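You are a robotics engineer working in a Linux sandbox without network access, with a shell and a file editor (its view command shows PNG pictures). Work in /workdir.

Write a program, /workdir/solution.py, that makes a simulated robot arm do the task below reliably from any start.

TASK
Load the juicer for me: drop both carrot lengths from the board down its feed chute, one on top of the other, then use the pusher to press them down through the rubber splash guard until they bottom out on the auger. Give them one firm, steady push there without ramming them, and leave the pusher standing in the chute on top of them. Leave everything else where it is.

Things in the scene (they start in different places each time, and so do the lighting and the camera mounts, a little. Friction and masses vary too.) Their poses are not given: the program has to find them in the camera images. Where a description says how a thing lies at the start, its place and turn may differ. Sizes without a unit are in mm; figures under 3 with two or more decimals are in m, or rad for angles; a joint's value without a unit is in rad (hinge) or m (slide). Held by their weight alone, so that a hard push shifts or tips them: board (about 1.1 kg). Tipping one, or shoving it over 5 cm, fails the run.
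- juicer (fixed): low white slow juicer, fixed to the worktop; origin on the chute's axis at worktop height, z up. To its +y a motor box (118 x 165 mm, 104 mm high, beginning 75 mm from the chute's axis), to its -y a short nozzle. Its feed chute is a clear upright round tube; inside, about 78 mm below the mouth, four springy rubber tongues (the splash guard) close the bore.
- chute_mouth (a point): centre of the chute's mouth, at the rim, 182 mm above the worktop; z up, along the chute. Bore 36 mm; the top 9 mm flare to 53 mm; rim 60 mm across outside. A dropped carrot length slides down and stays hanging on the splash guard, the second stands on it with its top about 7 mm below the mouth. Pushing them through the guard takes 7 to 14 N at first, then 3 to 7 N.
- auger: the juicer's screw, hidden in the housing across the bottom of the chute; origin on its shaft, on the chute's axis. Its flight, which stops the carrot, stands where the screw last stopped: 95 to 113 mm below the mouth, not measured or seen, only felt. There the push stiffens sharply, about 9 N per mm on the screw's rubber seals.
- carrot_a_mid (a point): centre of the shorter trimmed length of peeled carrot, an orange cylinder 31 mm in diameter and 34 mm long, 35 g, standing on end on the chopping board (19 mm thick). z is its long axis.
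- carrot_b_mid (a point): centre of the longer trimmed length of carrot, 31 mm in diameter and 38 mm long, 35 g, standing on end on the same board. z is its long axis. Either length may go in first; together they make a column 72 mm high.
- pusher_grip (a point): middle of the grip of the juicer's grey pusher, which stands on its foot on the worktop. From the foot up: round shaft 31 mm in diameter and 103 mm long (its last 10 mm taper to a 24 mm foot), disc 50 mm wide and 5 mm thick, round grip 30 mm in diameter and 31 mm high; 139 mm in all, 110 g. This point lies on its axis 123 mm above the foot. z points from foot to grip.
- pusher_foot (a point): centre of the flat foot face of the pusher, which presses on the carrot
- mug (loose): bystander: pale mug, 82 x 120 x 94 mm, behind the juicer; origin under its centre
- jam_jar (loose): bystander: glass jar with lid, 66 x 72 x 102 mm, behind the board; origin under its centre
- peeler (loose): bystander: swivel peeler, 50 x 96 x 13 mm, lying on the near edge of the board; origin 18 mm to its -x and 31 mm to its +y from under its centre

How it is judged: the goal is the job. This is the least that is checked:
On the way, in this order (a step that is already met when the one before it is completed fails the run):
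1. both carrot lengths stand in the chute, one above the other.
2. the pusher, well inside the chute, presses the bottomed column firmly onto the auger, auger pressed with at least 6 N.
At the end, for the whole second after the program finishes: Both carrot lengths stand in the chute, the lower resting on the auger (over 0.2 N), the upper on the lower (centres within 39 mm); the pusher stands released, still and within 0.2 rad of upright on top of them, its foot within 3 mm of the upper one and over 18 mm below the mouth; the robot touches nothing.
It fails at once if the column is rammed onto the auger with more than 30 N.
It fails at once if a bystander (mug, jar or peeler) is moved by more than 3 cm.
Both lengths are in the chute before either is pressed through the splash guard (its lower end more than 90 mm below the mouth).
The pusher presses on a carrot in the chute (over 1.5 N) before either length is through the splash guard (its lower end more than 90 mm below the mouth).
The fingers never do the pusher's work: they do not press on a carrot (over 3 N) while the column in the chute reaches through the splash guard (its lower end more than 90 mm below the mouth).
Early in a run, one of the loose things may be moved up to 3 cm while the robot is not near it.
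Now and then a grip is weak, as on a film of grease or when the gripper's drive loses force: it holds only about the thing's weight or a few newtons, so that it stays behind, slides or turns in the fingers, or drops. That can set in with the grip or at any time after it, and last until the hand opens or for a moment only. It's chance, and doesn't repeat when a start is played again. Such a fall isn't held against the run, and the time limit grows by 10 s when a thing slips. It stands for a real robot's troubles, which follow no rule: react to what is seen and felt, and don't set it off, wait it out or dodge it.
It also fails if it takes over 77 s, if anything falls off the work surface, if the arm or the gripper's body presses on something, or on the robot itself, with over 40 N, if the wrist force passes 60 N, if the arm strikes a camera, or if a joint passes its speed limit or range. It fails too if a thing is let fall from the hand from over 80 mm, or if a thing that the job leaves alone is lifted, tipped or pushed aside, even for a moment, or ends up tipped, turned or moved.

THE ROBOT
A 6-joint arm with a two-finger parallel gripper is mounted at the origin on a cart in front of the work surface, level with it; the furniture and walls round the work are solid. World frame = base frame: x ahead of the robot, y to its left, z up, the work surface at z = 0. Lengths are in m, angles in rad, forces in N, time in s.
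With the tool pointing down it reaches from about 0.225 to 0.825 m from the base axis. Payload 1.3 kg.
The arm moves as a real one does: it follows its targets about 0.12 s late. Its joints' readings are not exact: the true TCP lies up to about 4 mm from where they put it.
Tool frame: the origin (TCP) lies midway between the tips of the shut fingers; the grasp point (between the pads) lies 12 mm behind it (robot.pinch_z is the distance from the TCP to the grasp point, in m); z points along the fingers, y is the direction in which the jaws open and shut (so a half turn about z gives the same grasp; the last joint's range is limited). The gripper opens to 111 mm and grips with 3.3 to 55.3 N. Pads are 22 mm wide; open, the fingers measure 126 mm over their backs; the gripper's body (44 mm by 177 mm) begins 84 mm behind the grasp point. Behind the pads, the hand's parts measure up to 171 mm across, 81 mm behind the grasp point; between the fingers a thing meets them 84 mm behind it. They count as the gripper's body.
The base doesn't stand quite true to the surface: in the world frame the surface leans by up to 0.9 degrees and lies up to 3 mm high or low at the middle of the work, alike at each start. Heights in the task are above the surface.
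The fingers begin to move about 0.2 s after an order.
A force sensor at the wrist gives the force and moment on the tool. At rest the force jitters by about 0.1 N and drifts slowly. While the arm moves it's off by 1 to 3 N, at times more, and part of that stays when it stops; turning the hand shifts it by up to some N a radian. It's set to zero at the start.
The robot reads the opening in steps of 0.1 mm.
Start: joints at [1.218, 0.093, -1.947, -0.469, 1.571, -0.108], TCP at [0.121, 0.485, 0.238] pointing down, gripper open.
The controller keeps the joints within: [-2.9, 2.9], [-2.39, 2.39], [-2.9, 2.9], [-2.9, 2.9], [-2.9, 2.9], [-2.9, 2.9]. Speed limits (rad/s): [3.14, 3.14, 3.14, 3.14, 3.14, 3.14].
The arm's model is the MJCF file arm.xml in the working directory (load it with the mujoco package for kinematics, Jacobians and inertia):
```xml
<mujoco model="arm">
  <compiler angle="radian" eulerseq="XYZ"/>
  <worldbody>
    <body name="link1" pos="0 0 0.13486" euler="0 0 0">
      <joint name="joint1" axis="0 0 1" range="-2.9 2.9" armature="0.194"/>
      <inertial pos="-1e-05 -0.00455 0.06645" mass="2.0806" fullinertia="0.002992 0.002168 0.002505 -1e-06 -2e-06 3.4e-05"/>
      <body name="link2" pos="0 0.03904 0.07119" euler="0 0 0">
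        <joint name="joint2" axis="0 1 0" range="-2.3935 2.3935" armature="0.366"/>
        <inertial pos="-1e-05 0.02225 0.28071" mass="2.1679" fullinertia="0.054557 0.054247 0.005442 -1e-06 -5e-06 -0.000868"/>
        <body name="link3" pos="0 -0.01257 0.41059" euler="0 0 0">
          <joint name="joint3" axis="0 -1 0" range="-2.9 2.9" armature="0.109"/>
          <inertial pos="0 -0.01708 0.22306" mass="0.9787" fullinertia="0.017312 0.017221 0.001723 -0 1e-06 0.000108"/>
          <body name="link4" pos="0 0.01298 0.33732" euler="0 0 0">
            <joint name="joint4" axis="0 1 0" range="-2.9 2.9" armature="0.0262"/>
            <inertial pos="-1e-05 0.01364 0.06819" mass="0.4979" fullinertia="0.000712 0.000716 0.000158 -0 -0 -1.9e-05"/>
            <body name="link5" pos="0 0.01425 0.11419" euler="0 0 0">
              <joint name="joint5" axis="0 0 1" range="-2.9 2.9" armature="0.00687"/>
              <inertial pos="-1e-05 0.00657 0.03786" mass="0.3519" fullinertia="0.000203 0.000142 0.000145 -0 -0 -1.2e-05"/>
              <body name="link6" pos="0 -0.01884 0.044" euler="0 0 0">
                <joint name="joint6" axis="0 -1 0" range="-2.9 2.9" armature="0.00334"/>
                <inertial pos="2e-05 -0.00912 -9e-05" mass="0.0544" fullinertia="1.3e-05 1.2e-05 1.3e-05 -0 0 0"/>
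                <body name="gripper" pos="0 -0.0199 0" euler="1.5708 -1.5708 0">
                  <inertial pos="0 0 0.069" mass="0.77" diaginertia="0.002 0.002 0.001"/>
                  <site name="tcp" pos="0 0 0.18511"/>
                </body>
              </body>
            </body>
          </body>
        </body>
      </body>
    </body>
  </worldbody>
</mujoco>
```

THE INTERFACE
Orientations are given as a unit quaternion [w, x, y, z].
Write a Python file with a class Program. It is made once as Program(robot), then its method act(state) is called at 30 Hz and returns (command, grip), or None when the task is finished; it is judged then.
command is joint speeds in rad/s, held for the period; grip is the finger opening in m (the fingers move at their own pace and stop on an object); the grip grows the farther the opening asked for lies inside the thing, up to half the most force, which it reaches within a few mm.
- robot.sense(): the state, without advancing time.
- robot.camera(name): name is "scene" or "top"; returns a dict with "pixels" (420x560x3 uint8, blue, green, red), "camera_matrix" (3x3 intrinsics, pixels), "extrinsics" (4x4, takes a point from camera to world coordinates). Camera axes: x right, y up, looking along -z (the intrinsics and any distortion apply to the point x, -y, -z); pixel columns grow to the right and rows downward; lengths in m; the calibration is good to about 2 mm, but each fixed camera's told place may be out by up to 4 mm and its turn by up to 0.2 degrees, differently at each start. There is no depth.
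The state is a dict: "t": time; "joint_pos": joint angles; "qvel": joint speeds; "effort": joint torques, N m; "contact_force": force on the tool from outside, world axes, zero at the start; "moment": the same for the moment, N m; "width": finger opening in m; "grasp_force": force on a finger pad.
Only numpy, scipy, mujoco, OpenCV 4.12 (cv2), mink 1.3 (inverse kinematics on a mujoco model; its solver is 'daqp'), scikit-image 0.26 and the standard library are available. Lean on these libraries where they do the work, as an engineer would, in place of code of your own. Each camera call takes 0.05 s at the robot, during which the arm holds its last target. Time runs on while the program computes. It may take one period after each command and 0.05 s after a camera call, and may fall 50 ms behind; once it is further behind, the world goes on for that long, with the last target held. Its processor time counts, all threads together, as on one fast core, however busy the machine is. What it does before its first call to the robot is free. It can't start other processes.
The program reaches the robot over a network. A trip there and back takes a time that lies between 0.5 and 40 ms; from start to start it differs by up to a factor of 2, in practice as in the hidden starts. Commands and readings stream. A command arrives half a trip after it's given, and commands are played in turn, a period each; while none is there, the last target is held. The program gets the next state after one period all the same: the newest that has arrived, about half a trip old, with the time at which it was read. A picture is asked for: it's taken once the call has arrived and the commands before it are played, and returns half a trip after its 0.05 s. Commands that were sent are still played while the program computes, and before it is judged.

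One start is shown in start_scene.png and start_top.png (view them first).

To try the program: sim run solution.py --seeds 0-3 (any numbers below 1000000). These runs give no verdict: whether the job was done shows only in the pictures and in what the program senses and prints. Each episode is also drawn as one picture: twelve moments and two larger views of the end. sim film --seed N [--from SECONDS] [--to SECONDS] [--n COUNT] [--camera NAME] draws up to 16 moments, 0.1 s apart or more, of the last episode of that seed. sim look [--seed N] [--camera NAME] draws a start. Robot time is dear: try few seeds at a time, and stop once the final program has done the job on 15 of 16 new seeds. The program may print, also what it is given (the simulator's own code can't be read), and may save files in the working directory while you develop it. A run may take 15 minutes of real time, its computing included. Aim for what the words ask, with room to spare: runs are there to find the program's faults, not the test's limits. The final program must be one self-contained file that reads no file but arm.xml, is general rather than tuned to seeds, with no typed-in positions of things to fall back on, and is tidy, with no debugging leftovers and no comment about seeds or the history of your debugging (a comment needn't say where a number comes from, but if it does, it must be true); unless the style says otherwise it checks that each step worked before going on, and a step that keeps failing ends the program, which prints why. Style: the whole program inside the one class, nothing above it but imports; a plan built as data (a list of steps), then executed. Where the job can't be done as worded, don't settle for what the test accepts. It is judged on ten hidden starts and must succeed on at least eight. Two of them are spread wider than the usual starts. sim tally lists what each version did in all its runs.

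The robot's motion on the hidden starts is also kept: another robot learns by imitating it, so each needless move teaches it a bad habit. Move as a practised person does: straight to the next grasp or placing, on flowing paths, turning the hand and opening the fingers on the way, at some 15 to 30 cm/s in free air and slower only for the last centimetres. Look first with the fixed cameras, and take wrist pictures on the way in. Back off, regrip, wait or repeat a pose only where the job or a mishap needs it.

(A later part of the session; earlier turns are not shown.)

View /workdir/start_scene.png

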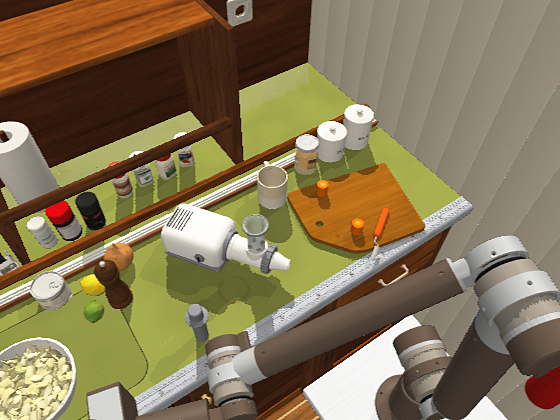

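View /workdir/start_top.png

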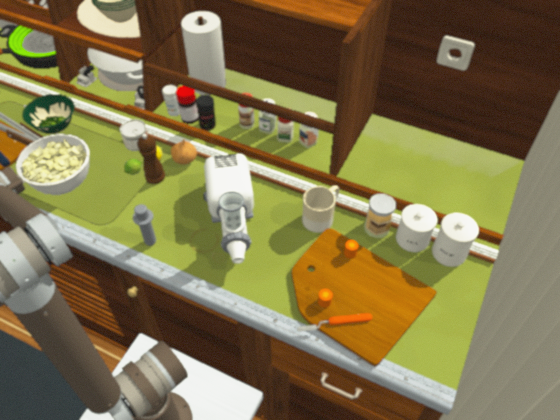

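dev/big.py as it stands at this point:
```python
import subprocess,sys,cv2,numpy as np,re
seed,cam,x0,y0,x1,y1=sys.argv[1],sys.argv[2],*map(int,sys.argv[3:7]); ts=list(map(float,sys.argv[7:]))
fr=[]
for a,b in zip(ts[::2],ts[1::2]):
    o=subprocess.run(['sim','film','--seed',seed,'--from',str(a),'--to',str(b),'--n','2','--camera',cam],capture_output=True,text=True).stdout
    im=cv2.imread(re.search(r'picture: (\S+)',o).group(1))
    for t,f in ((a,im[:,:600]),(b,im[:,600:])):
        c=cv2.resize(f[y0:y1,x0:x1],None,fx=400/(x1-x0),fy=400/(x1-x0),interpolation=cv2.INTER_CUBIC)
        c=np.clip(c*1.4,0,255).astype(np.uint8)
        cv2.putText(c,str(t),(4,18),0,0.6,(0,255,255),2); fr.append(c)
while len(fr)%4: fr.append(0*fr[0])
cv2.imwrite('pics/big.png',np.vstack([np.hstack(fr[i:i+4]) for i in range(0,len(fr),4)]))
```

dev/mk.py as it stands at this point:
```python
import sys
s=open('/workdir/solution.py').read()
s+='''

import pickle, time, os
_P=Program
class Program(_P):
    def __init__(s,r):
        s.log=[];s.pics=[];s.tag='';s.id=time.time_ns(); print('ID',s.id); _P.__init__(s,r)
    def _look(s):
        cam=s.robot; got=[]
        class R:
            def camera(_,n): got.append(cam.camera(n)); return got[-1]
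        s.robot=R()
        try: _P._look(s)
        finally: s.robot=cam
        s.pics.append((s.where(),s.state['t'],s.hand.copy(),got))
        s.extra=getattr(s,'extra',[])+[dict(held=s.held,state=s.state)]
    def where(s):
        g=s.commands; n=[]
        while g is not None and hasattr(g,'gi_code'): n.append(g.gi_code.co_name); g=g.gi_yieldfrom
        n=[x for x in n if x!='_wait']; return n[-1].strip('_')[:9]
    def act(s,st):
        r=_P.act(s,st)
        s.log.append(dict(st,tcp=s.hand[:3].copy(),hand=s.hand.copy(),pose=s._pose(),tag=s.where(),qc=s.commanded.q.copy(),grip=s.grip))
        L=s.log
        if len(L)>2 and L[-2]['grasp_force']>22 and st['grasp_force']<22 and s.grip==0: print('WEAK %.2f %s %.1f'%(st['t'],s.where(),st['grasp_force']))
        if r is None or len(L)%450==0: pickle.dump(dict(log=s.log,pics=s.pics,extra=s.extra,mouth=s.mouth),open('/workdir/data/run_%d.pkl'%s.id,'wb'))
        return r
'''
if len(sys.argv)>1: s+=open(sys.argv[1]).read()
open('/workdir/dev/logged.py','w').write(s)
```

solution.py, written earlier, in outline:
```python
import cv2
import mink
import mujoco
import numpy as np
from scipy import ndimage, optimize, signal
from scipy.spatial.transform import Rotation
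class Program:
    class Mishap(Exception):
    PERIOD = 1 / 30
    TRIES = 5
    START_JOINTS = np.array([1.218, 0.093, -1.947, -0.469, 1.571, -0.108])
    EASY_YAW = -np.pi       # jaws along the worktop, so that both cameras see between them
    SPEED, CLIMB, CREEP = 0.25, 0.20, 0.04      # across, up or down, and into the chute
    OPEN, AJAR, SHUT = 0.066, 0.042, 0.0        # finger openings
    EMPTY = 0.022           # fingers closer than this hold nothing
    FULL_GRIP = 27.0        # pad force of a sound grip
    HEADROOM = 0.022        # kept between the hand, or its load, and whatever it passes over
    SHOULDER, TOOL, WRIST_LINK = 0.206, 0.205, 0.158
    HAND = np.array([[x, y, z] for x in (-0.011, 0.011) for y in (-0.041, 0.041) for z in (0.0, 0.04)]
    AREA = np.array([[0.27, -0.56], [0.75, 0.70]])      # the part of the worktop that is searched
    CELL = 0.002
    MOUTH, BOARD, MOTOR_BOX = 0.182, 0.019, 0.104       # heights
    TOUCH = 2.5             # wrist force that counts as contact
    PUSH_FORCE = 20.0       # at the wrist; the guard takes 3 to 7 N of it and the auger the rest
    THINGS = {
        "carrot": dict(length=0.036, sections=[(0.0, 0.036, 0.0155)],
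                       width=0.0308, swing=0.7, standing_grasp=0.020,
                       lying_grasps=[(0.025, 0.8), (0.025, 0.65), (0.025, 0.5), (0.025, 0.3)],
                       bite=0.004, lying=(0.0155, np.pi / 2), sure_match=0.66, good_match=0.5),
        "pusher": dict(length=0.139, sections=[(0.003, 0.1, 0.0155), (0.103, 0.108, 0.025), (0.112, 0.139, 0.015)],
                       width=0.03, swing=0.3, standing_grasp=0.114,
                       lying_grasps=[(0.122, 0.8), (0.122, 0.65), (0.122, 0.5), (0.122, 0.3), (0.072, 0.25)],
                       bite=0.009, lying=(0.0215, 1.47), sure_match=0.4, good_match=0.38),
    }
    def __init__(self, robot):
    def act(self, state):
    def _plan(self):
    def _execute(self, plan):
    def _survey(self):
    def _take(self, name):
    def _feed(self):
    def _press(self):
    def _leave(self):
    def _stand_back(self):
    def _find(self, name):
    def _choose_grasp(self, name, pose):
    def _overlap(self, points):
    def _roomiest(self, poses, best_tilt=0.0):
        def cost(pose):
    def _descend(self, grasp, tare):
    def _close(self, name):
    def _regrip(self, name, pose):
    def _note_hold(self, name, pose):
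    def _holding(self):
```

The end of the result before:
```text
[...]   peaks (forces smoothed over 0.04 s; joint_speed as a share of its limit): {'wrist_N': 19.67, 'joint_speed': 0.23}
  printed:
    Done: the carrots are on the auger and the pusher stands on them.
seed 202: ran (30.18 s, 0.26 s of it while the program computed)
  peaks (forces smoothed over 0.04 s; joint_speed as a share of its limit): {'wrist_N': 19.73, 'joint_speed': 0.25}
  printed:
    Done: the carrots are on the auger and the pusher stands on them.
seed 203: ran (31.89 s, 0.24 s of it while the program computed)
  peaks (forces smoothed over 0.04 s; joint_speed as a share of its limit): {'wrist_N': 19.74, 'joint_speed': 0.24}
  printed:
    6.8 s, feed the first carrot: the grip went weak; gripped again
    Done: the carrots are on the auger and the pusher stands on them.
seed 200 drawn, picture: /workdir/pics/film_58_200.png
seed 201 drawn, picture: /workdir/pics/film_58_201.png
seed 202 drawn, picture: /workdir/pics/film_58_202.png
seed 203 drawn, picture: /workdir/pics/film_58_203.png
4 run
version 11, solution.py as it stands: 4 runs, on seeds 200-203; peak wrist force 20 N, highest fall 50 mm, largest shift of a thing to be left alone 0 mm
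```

```bash
cd /workdir && sim run solution.py --seeds 204-207 2>&1 | tail -40; sim tally | tail -1
cat > dev/ends.py <<'EOF'
import sys,glob,cv2,numpy as np,os
fr=[]
for s in sys.argv[1:]:
    f=max(glob.glob(f'pics/film_*_{s}.png'),key=os.path.getmtime); im=cv2.imread(f)
    c=np.hstack([im[675+110:675+400,170:520],im[675+110:675+400,600+170:600+520]]).copy()
    c=np.clip(c*1.25,0,255).astype(np.uint8); cv2.putText(c,s,(4,18),0,0.6,(0,255,255),2); fr.append(c)
cv2.imwrite('pics/ends.png',np.vstack([np.hstack(fr[i:i+2]) for i in range(0,len(fr),2)]))
EOF
python3 dev/ends.py 200 201 202 203 204 205 206 207
```

View /workdir/pics/ends.png

```text
seed 204: ran (32.56 s, 0.25 s of it while the program computed)
  peaks (forces smoothed over 0.04 s; joint_speed as a share of its limit): {'wrist_N': 18.76, 'joint_speed': 0.24}
  printed:
    7.0 s, feed the first carrot: the grip went weak; gripped again
    Done: the carrots are on the auger and the pusher stands on them.
seed 205: ran (68.22 s, 0.24 s of it while the program computed)
  peaks (forces smoothed over 0.04 s; joint_speed as a share of its limit): {'wrist_N': 19.71, 'joint_speed': 0.24}
  printed:
    27.9 s, leave the pusher: the pusher is not seen standing deep in the chute
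    30.8 s, take the pusher: the fingers closed to 26 mm on the pusher
    40.4 s, press: the pusher stuck after 3 mm
    47.2 s, press: the pusher stuck after 3 mm
    53.8 s, press: the pusher stuck after 3 mm
    60.4 s, press: the pusher stuck after 2 mm
    66.9 s, press: the pusher stuck after 2 mm
    Giving up: 'press' failed 5 times (the pusher stuck after 2 mm).
seed 206: ran (29.49 s, 0.23 s of it while the program computed)
  peaks (forces smoothed over 0.04 s; joint_speed as a share of its limit): {'wrist_N': 18.46, 'joint_speed': 0.22}
  printed:
    Done: the carrots are on the auger and the pusher stands on them.
seed 207: ran (28.69 s, 0.19 s of it while the program computed)
  peaks (forces smoothed over 0.04 s; joint_speed as a share of its limit): {'wrist_N': 19.23, 'joint_speed': 0.25}
  printed:
    Done: the carrots are on the auger and the pusher stands on them.
seed 204 drawn, picture: /workdir/pics/film_62_204.png
seed 205 drawn, picture: /workdir/pics/film_62_205.png
seed 206 drawn, picture: /workdir/pics/film_62_206.png
seed 207 drawn, picture: /workdir/pics/film_62_207.png
4 run
version 11, solution.py as it stands: 8 runs, on seeds 200-207; peak wrist force 20 N, highest fall 51 mm, largest shift of a thing to be left alone 0 mm
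```

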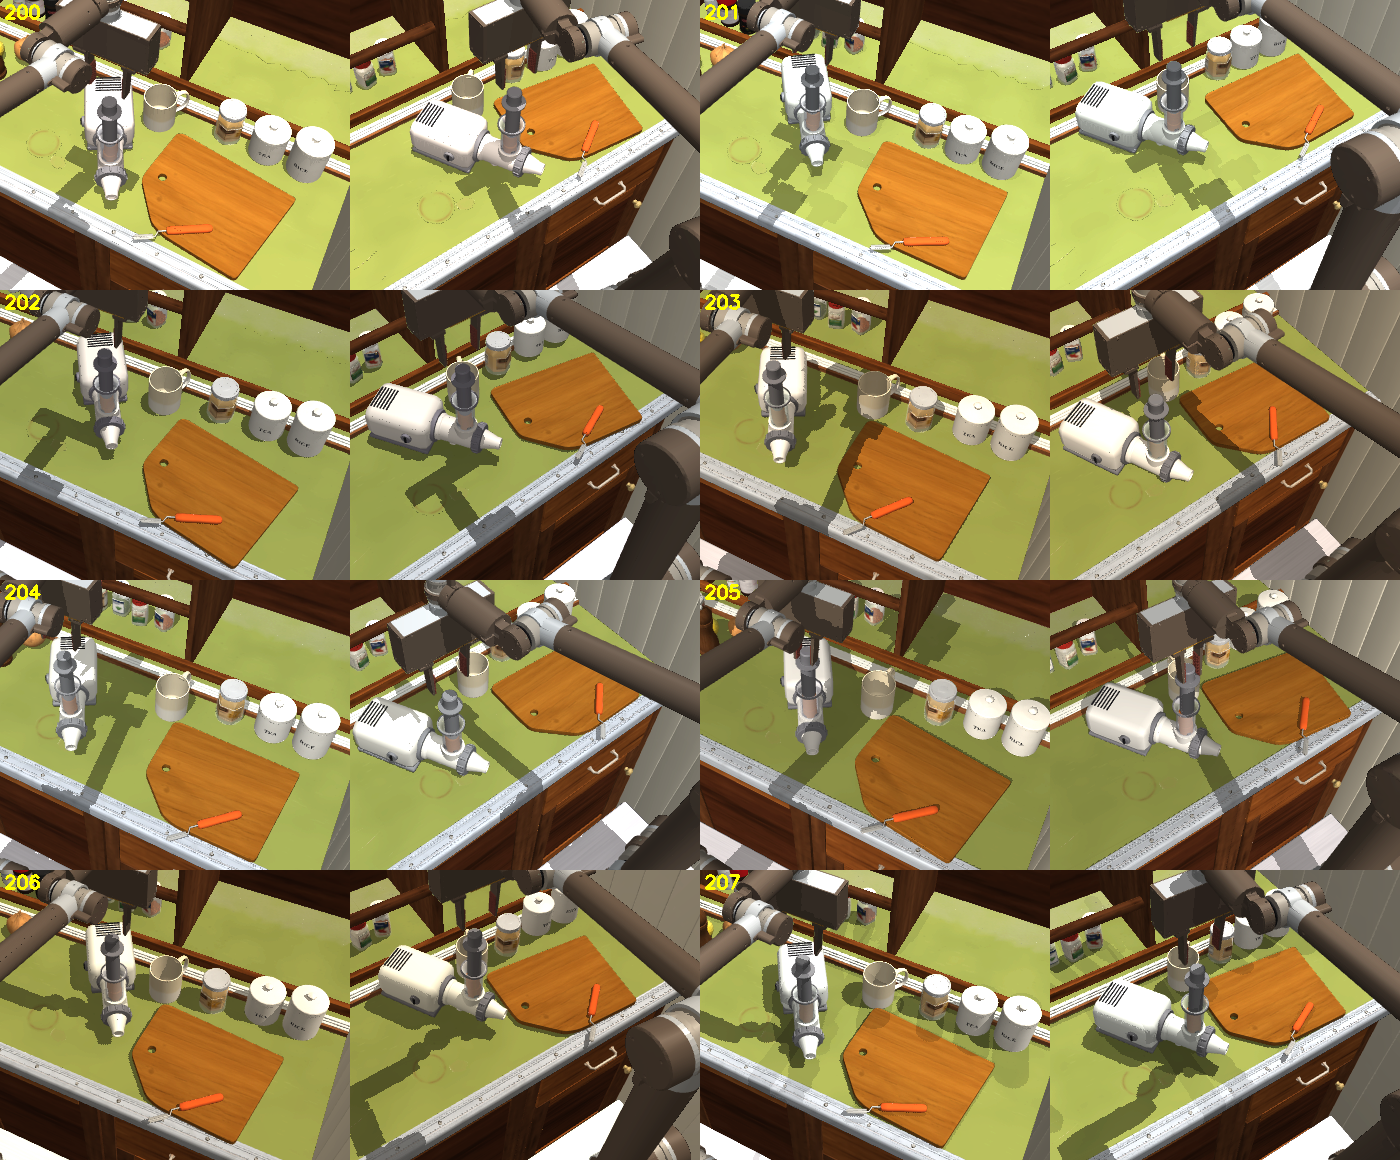

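```bash
cd /workdir && python3 dev/big.py 205 top 220 110 350 290 22 23.5 24.5 25.5 26.3 27.0 27.8 30.6 && cp pics/big.png pics/b1.png && python3 dev/big.py 205 scene 240 120 370 300 22 25.5 27.8 30.6 && python3 -c "
import cv2,numpy as np
cv2.imwrite('pics/big.png',np.vstack([cv2.imread('pics/b1.png'),cv2.imread('pics/big.png')]))"
```

View /workdir/pics/big.png

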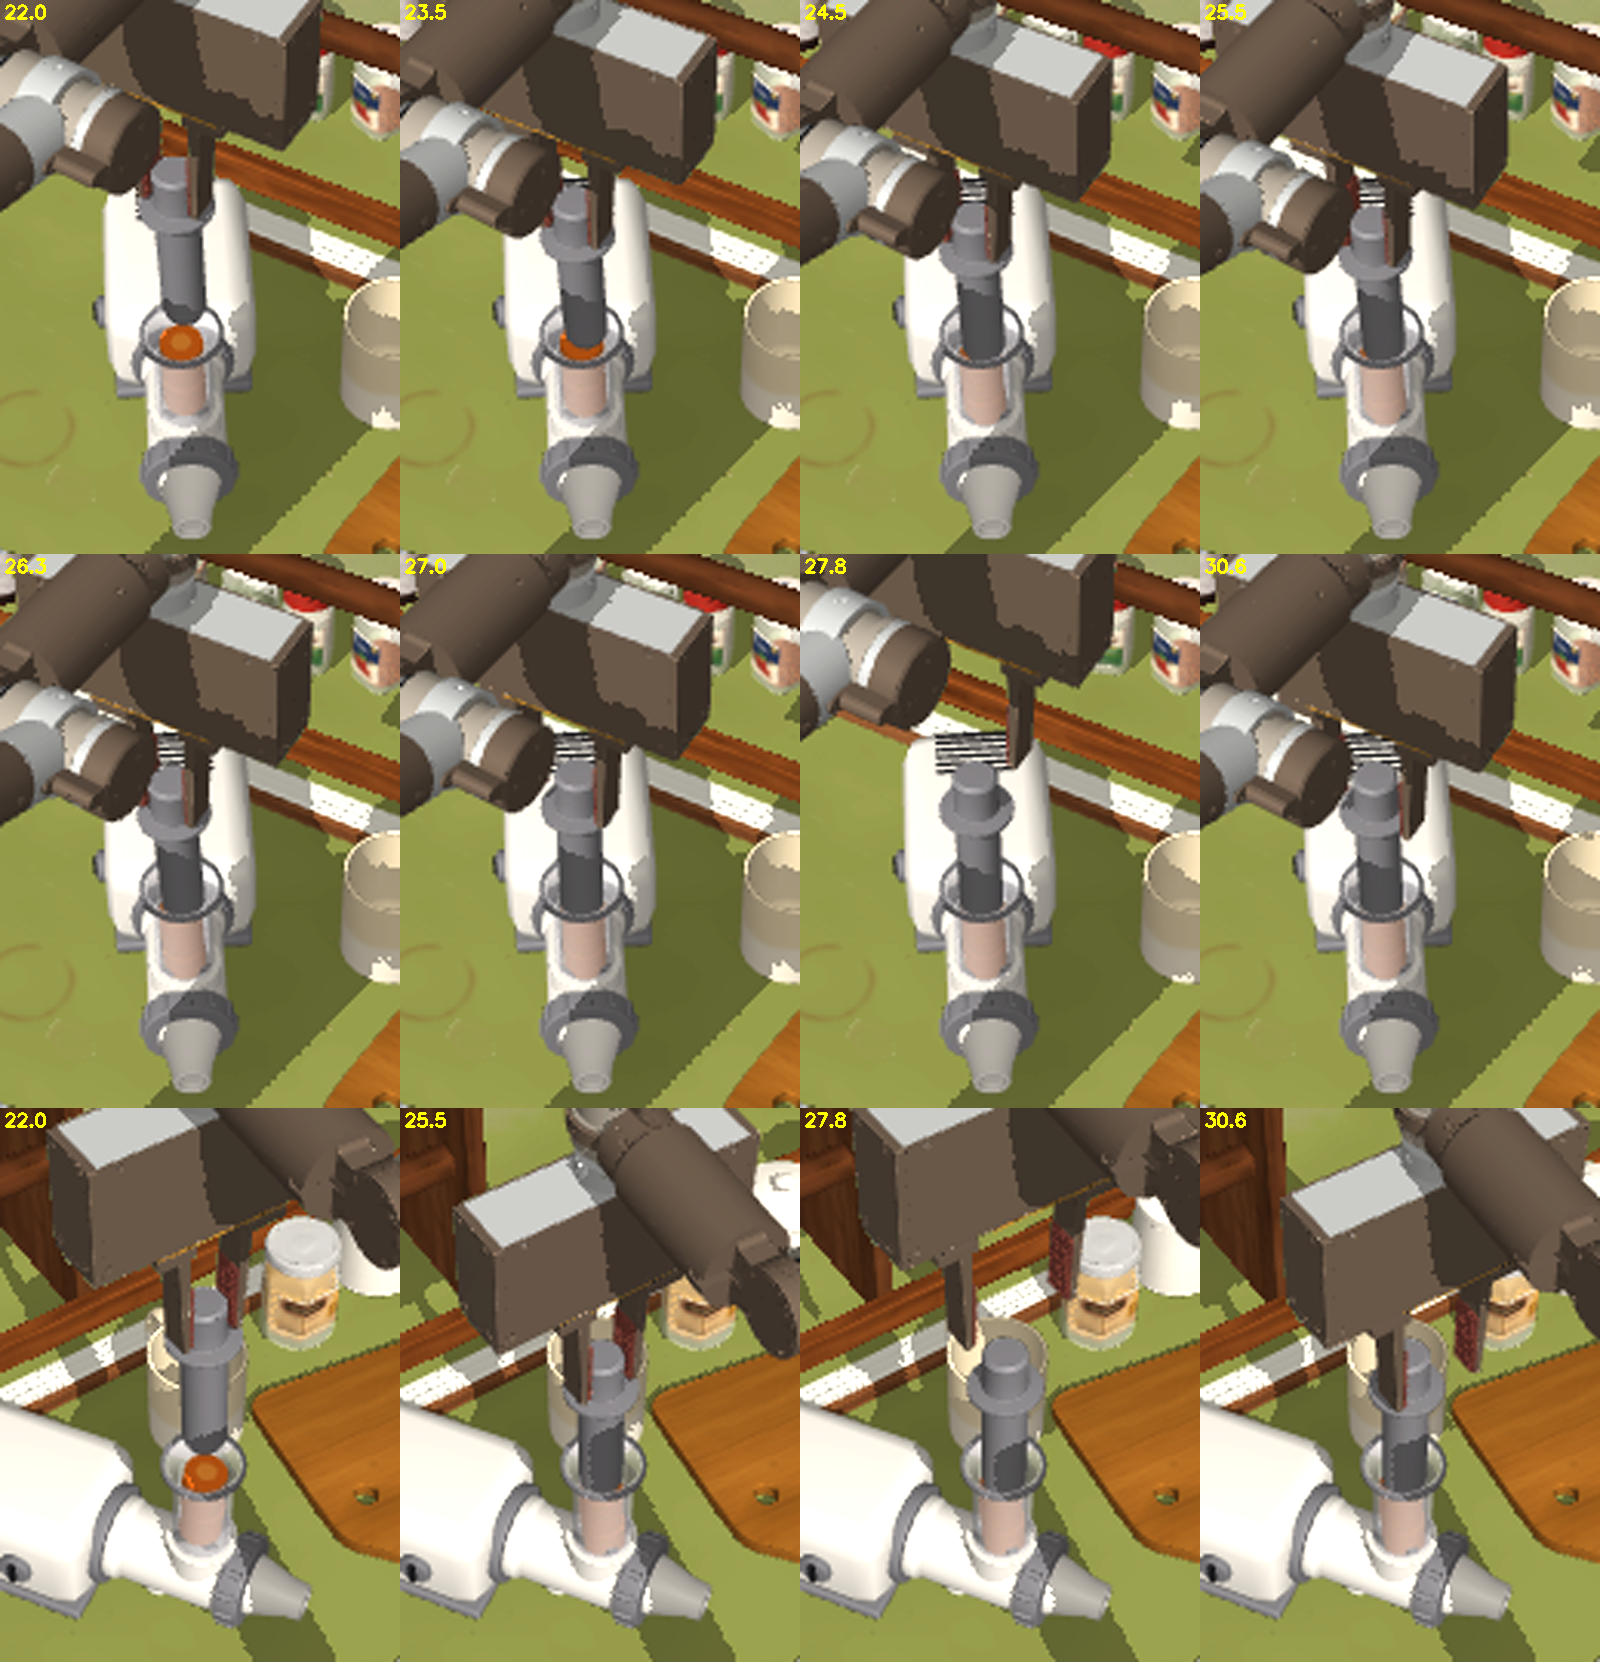

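```bash
cd /workdir && cat > dev/inj3.py <<'EOF'
_Q=Program
class Program(_Q):
    def _leave(s):
        yield from s._stand_back()
        print(s._fit_pusher_in_chute())
EOF
python3 dev/mk.py dev/inj3.py && sim run dev/logged.py --seeds 205 2>&1 | tail -12; cat dev/off.py | head -40
```

```text
seed 205: ran (29.76 s, 0.17 s of it while the program computed)
  peaks (forces smoothed over 0.04 s; joint_speed as a share of its limit): {'wrist_N': 18.65, 'joint_speed': 0.24}
  printed:
    ID 1799226773296930041
    (array([ 0.44936456,  0.01782483,  0.2373801 , -2.7741991 ,  0.17562136]), np.float32(0.45383853))
    Done: the carrots are on the auger and the pusher stands on them.
seed 205 drawn, picture: /workdir/pics/film_63_205.png
1 run
import sys,time; sys.path.insert(0,'/workdir')
from common import *
from solution import Program
class Rb:
    pinch_z=.0115
    def __init__(s,v): s.v=v
    def camera(s,n): return s.v[0 if n=='scene' else 1]
def boot(views,st=None):
    r=Rb(views); p=Program(r); p.act(st or D[0]['state']); return p,r
if __name__=='__main__':
  rows=[]
  for d in D[:12]:
    t=time.time(); p,r=boot([d['scene'][0],d['top'][0]]); t1=time.time(); p._find_pusher(); t2=time.time()
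    print('times %.2f %.2f'%(t1-t,t2-t1),p.mouth.round(4),[v['board'] for v in p.views])
    for c in p.carrots: p._erase('carrot',c); print(' yaw',p._choose_grasp('carrot',c)[3]+np.pi)
    rows.append(cv2.applyColorMap((p.heights/.19*255).astype(np.uint8),cv2.COLORMAP_JET))
  cv2.imwrite('pics/z.png',np.hstack([np.vstack(rows[i:i+4]) for i in(0,4,8)]))
```

```bash
cd /workdir && cat > dev/fin.py <<'EOF'
import sys; sys.path.insert(0,'/workdir')
import pickle,glob,numpy as np,cv2
from solution import Program
class Rb:
    pinch_z=.0115
    def camera(s,n): return s.v[0 if n=='scene' else 1]
def runs():
    for f in sorted(glob.glob('/workdir/data/run_*.pkl')):
        d=pickle.load(open(f,'rb'))
        if 'extra' not in d or d['pics'][-1][0]!='stand_bac' or d['log'][-1]['tag'] not in('stand_bac','leave','execute') or d['pics'][-1][2][2]<.3: continue
        r=Rb(); r.v=d['pics'][0][3]; p=Program(r); p.act(d['log'][0]); yield f[-12:-4],d,p,r
if __name__=='__main__':
  ims=[]
  for f,d,p,r in runs():
    L=d['log']; pi=[i for i,l in enumerate(L) if l['tag']=='push']
    if not pi: continue
    k=max(i for i,x in enumerate(d['pics']) if x[0]=='bring_ove')
    r.v=d['pics'][k][3]; p._look(); p.hand=d['pics'][k][2]; p.held=d['extra'][k]['held']; h0=p.held[0].copy(); p._sight_held('pusher'); dh=(p.held[0]-h0)*1000
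    p.hand=L[pi[-1]]['hand']; felt=p.MOUTH-p._held_foot()[2]
    F=np.array([L[i]['contact_force'][2] for i in pi]); F-=F[0]; st=L[pi[np.argmax(F>2.5)]]['hand'][2]-p.hand[2]
    r.v=d['pics'][-1][3]; p._look(); pose,sc=p._fit_pusher_in_chute()
    both=[p._match(v,'pusher',pose[None])[0] for v in p.views]
    print(f,'felt %.1f stroke %.1f seen %.1f'%(felt*1e3,st*1e3,(p.MOUTH-p._foot('pusher',pose)[2])*1e3),'dxy',((pose[:2]-p.mouth[:2])*1e3).round(1),np.round(both,2),'held',dh.round(1),'board',[round(v['board'][1]) for v in p.views])
    row=[]
    for v in p.views:
        c=p._project(v,p.mouth+[0,0,.04]).astype(int); s=np.s_[c[1]-45:c[1]+45,c[0]-30:c[0]+30]
        row+=[v['image'][s].clip(0,255).astype(np.uint8),cv2.cvtColor((p._mask(v,'pusher')[s]*255).astype(np.uint8),cv2.COLOR_GRAY2BGR)]
    ims.append(cv2.resize(np.hstack(row),None,fx=2,fy=2,interpolation=cv2.INTER_NEAREST))
  ims=ims[-18:]
  while len(ims)%3: ims.append(0*ims[0])
  cv2.imwrite('/workdir/pics/z.png',np.vstack([np.hstack(ims[i:i+3]) for i in range(0,len(ims),3)]))
EOF
python3 dev/fin.py
```

View /workdir/pics/z.png

```text
Traceback (most recent call last):
  File "/workdir/dev/fin.py", line 31, in <module>
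    cv2.imwrite('/workdir/pics/z.png',np.vstack([np.hstack(ims[i:i+3]) for i in range(0,len(ims),3)]))
                                      ~~~~~~~~~^^^^^^^^^^^^^^^^^^^^^^^^^^^^^^^^^^^^^^^^^^^^^^^^^^^^^^
ValueError: need at least one array to concatenate
```

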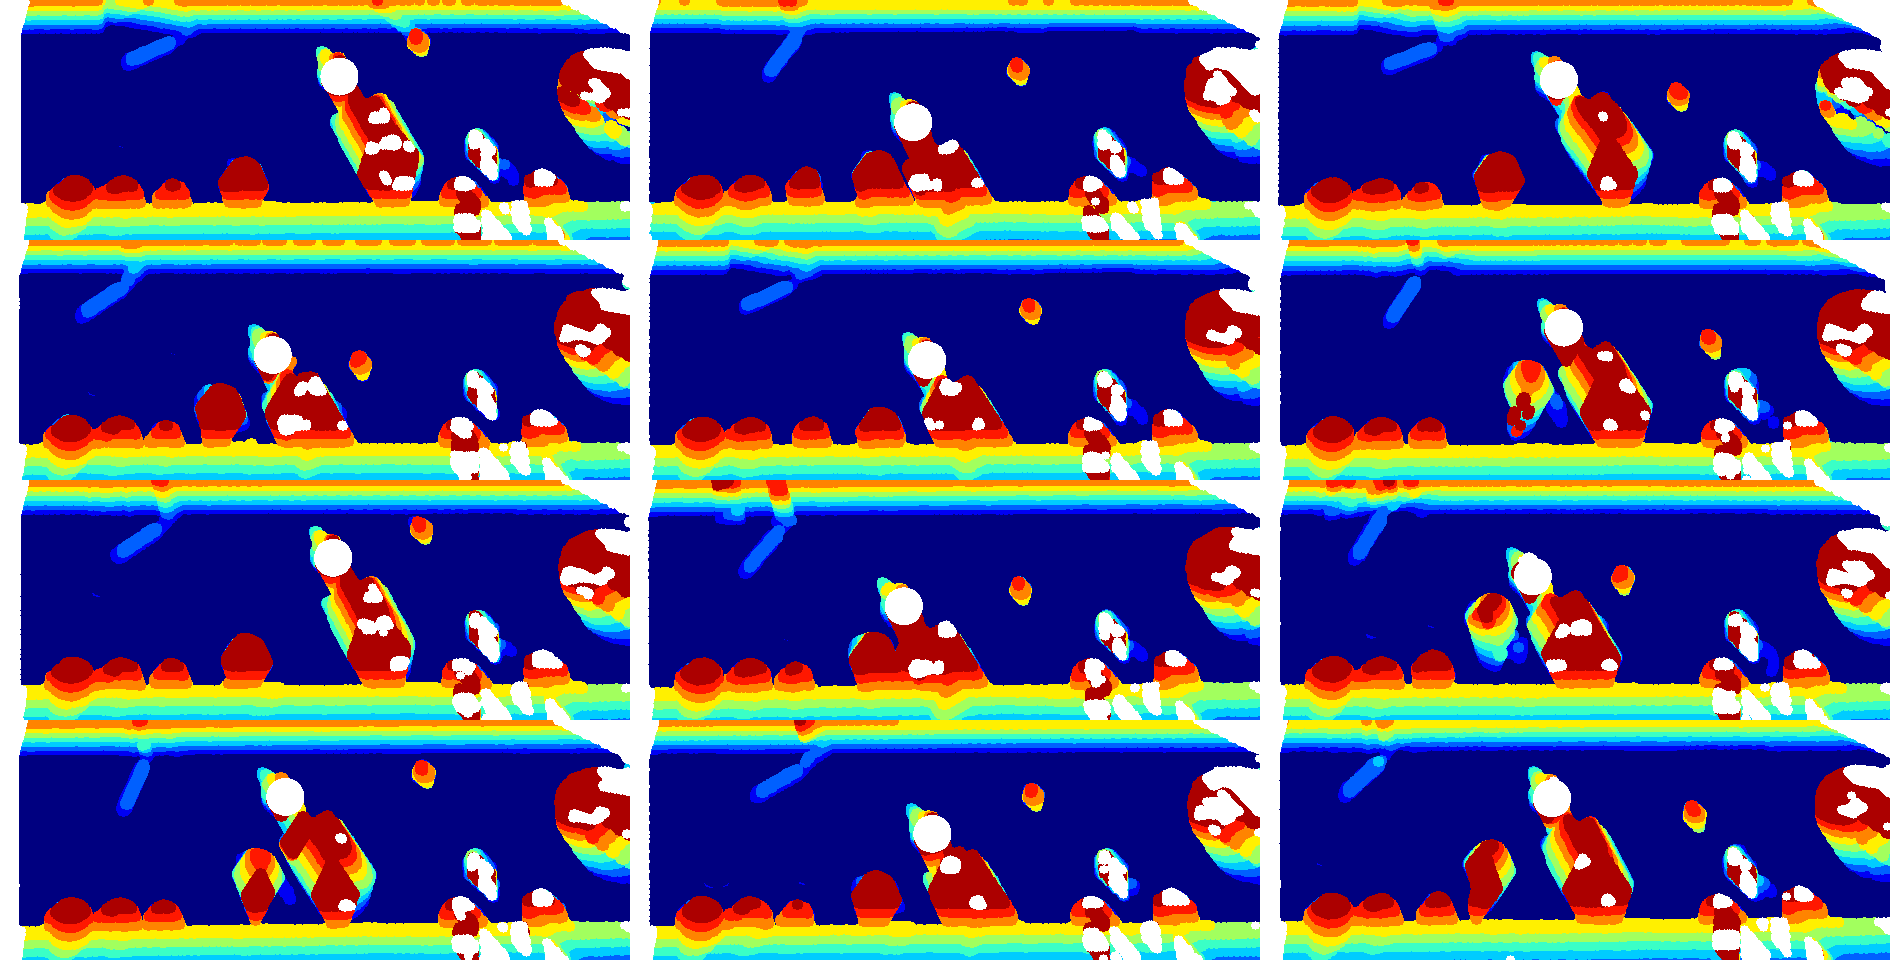

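```bash
cd /workdir && python3 - <<'EOF'
import pickle,glob
for f in sorted(glob.glob('data/run_*.pkl'))[-3:]:
    d=pickle.load(open(f,'rb')); print([x[0] for x in d['pics']], d['log'][-1]['tag'], d['pics'][-1][2], d.keys())
EOF
```

```text
['execute', 'execute', 'execute', 'execute', 'execute', 'execute', 'execute', 'execute', 'execute', 'execute'] execute [ 4.81922982e-01  1.10180670e-01  3.25875497e-01 -3.14018692e+00
  1.79317409e-03] dict_keys(['log', 'pics', 'extra', 'mouth'])
['execute', 'execute', 'execute', 'execute', 'execute', 'execute', 'execute', 'execute', 'execute', 'execute'] execute [ 4.94838060e-01  2.66038704e-02  3.32657858e-01 -3.14252904e+00
  2.24467182e-03] dict_keys(['log', 'pics', 'extra', 'mouth'])
['execute', 'execute', 'execute', 'execute', 'execute', 'execute', 'execute', 'execute'] execute [ 4.51278735e-01  2.24063254e-02  3.39490663e-01 -3.14160549e+00
  2.36040182e-03] dict_keys(['log', 'pics', 'extra', 'mouth'])
```

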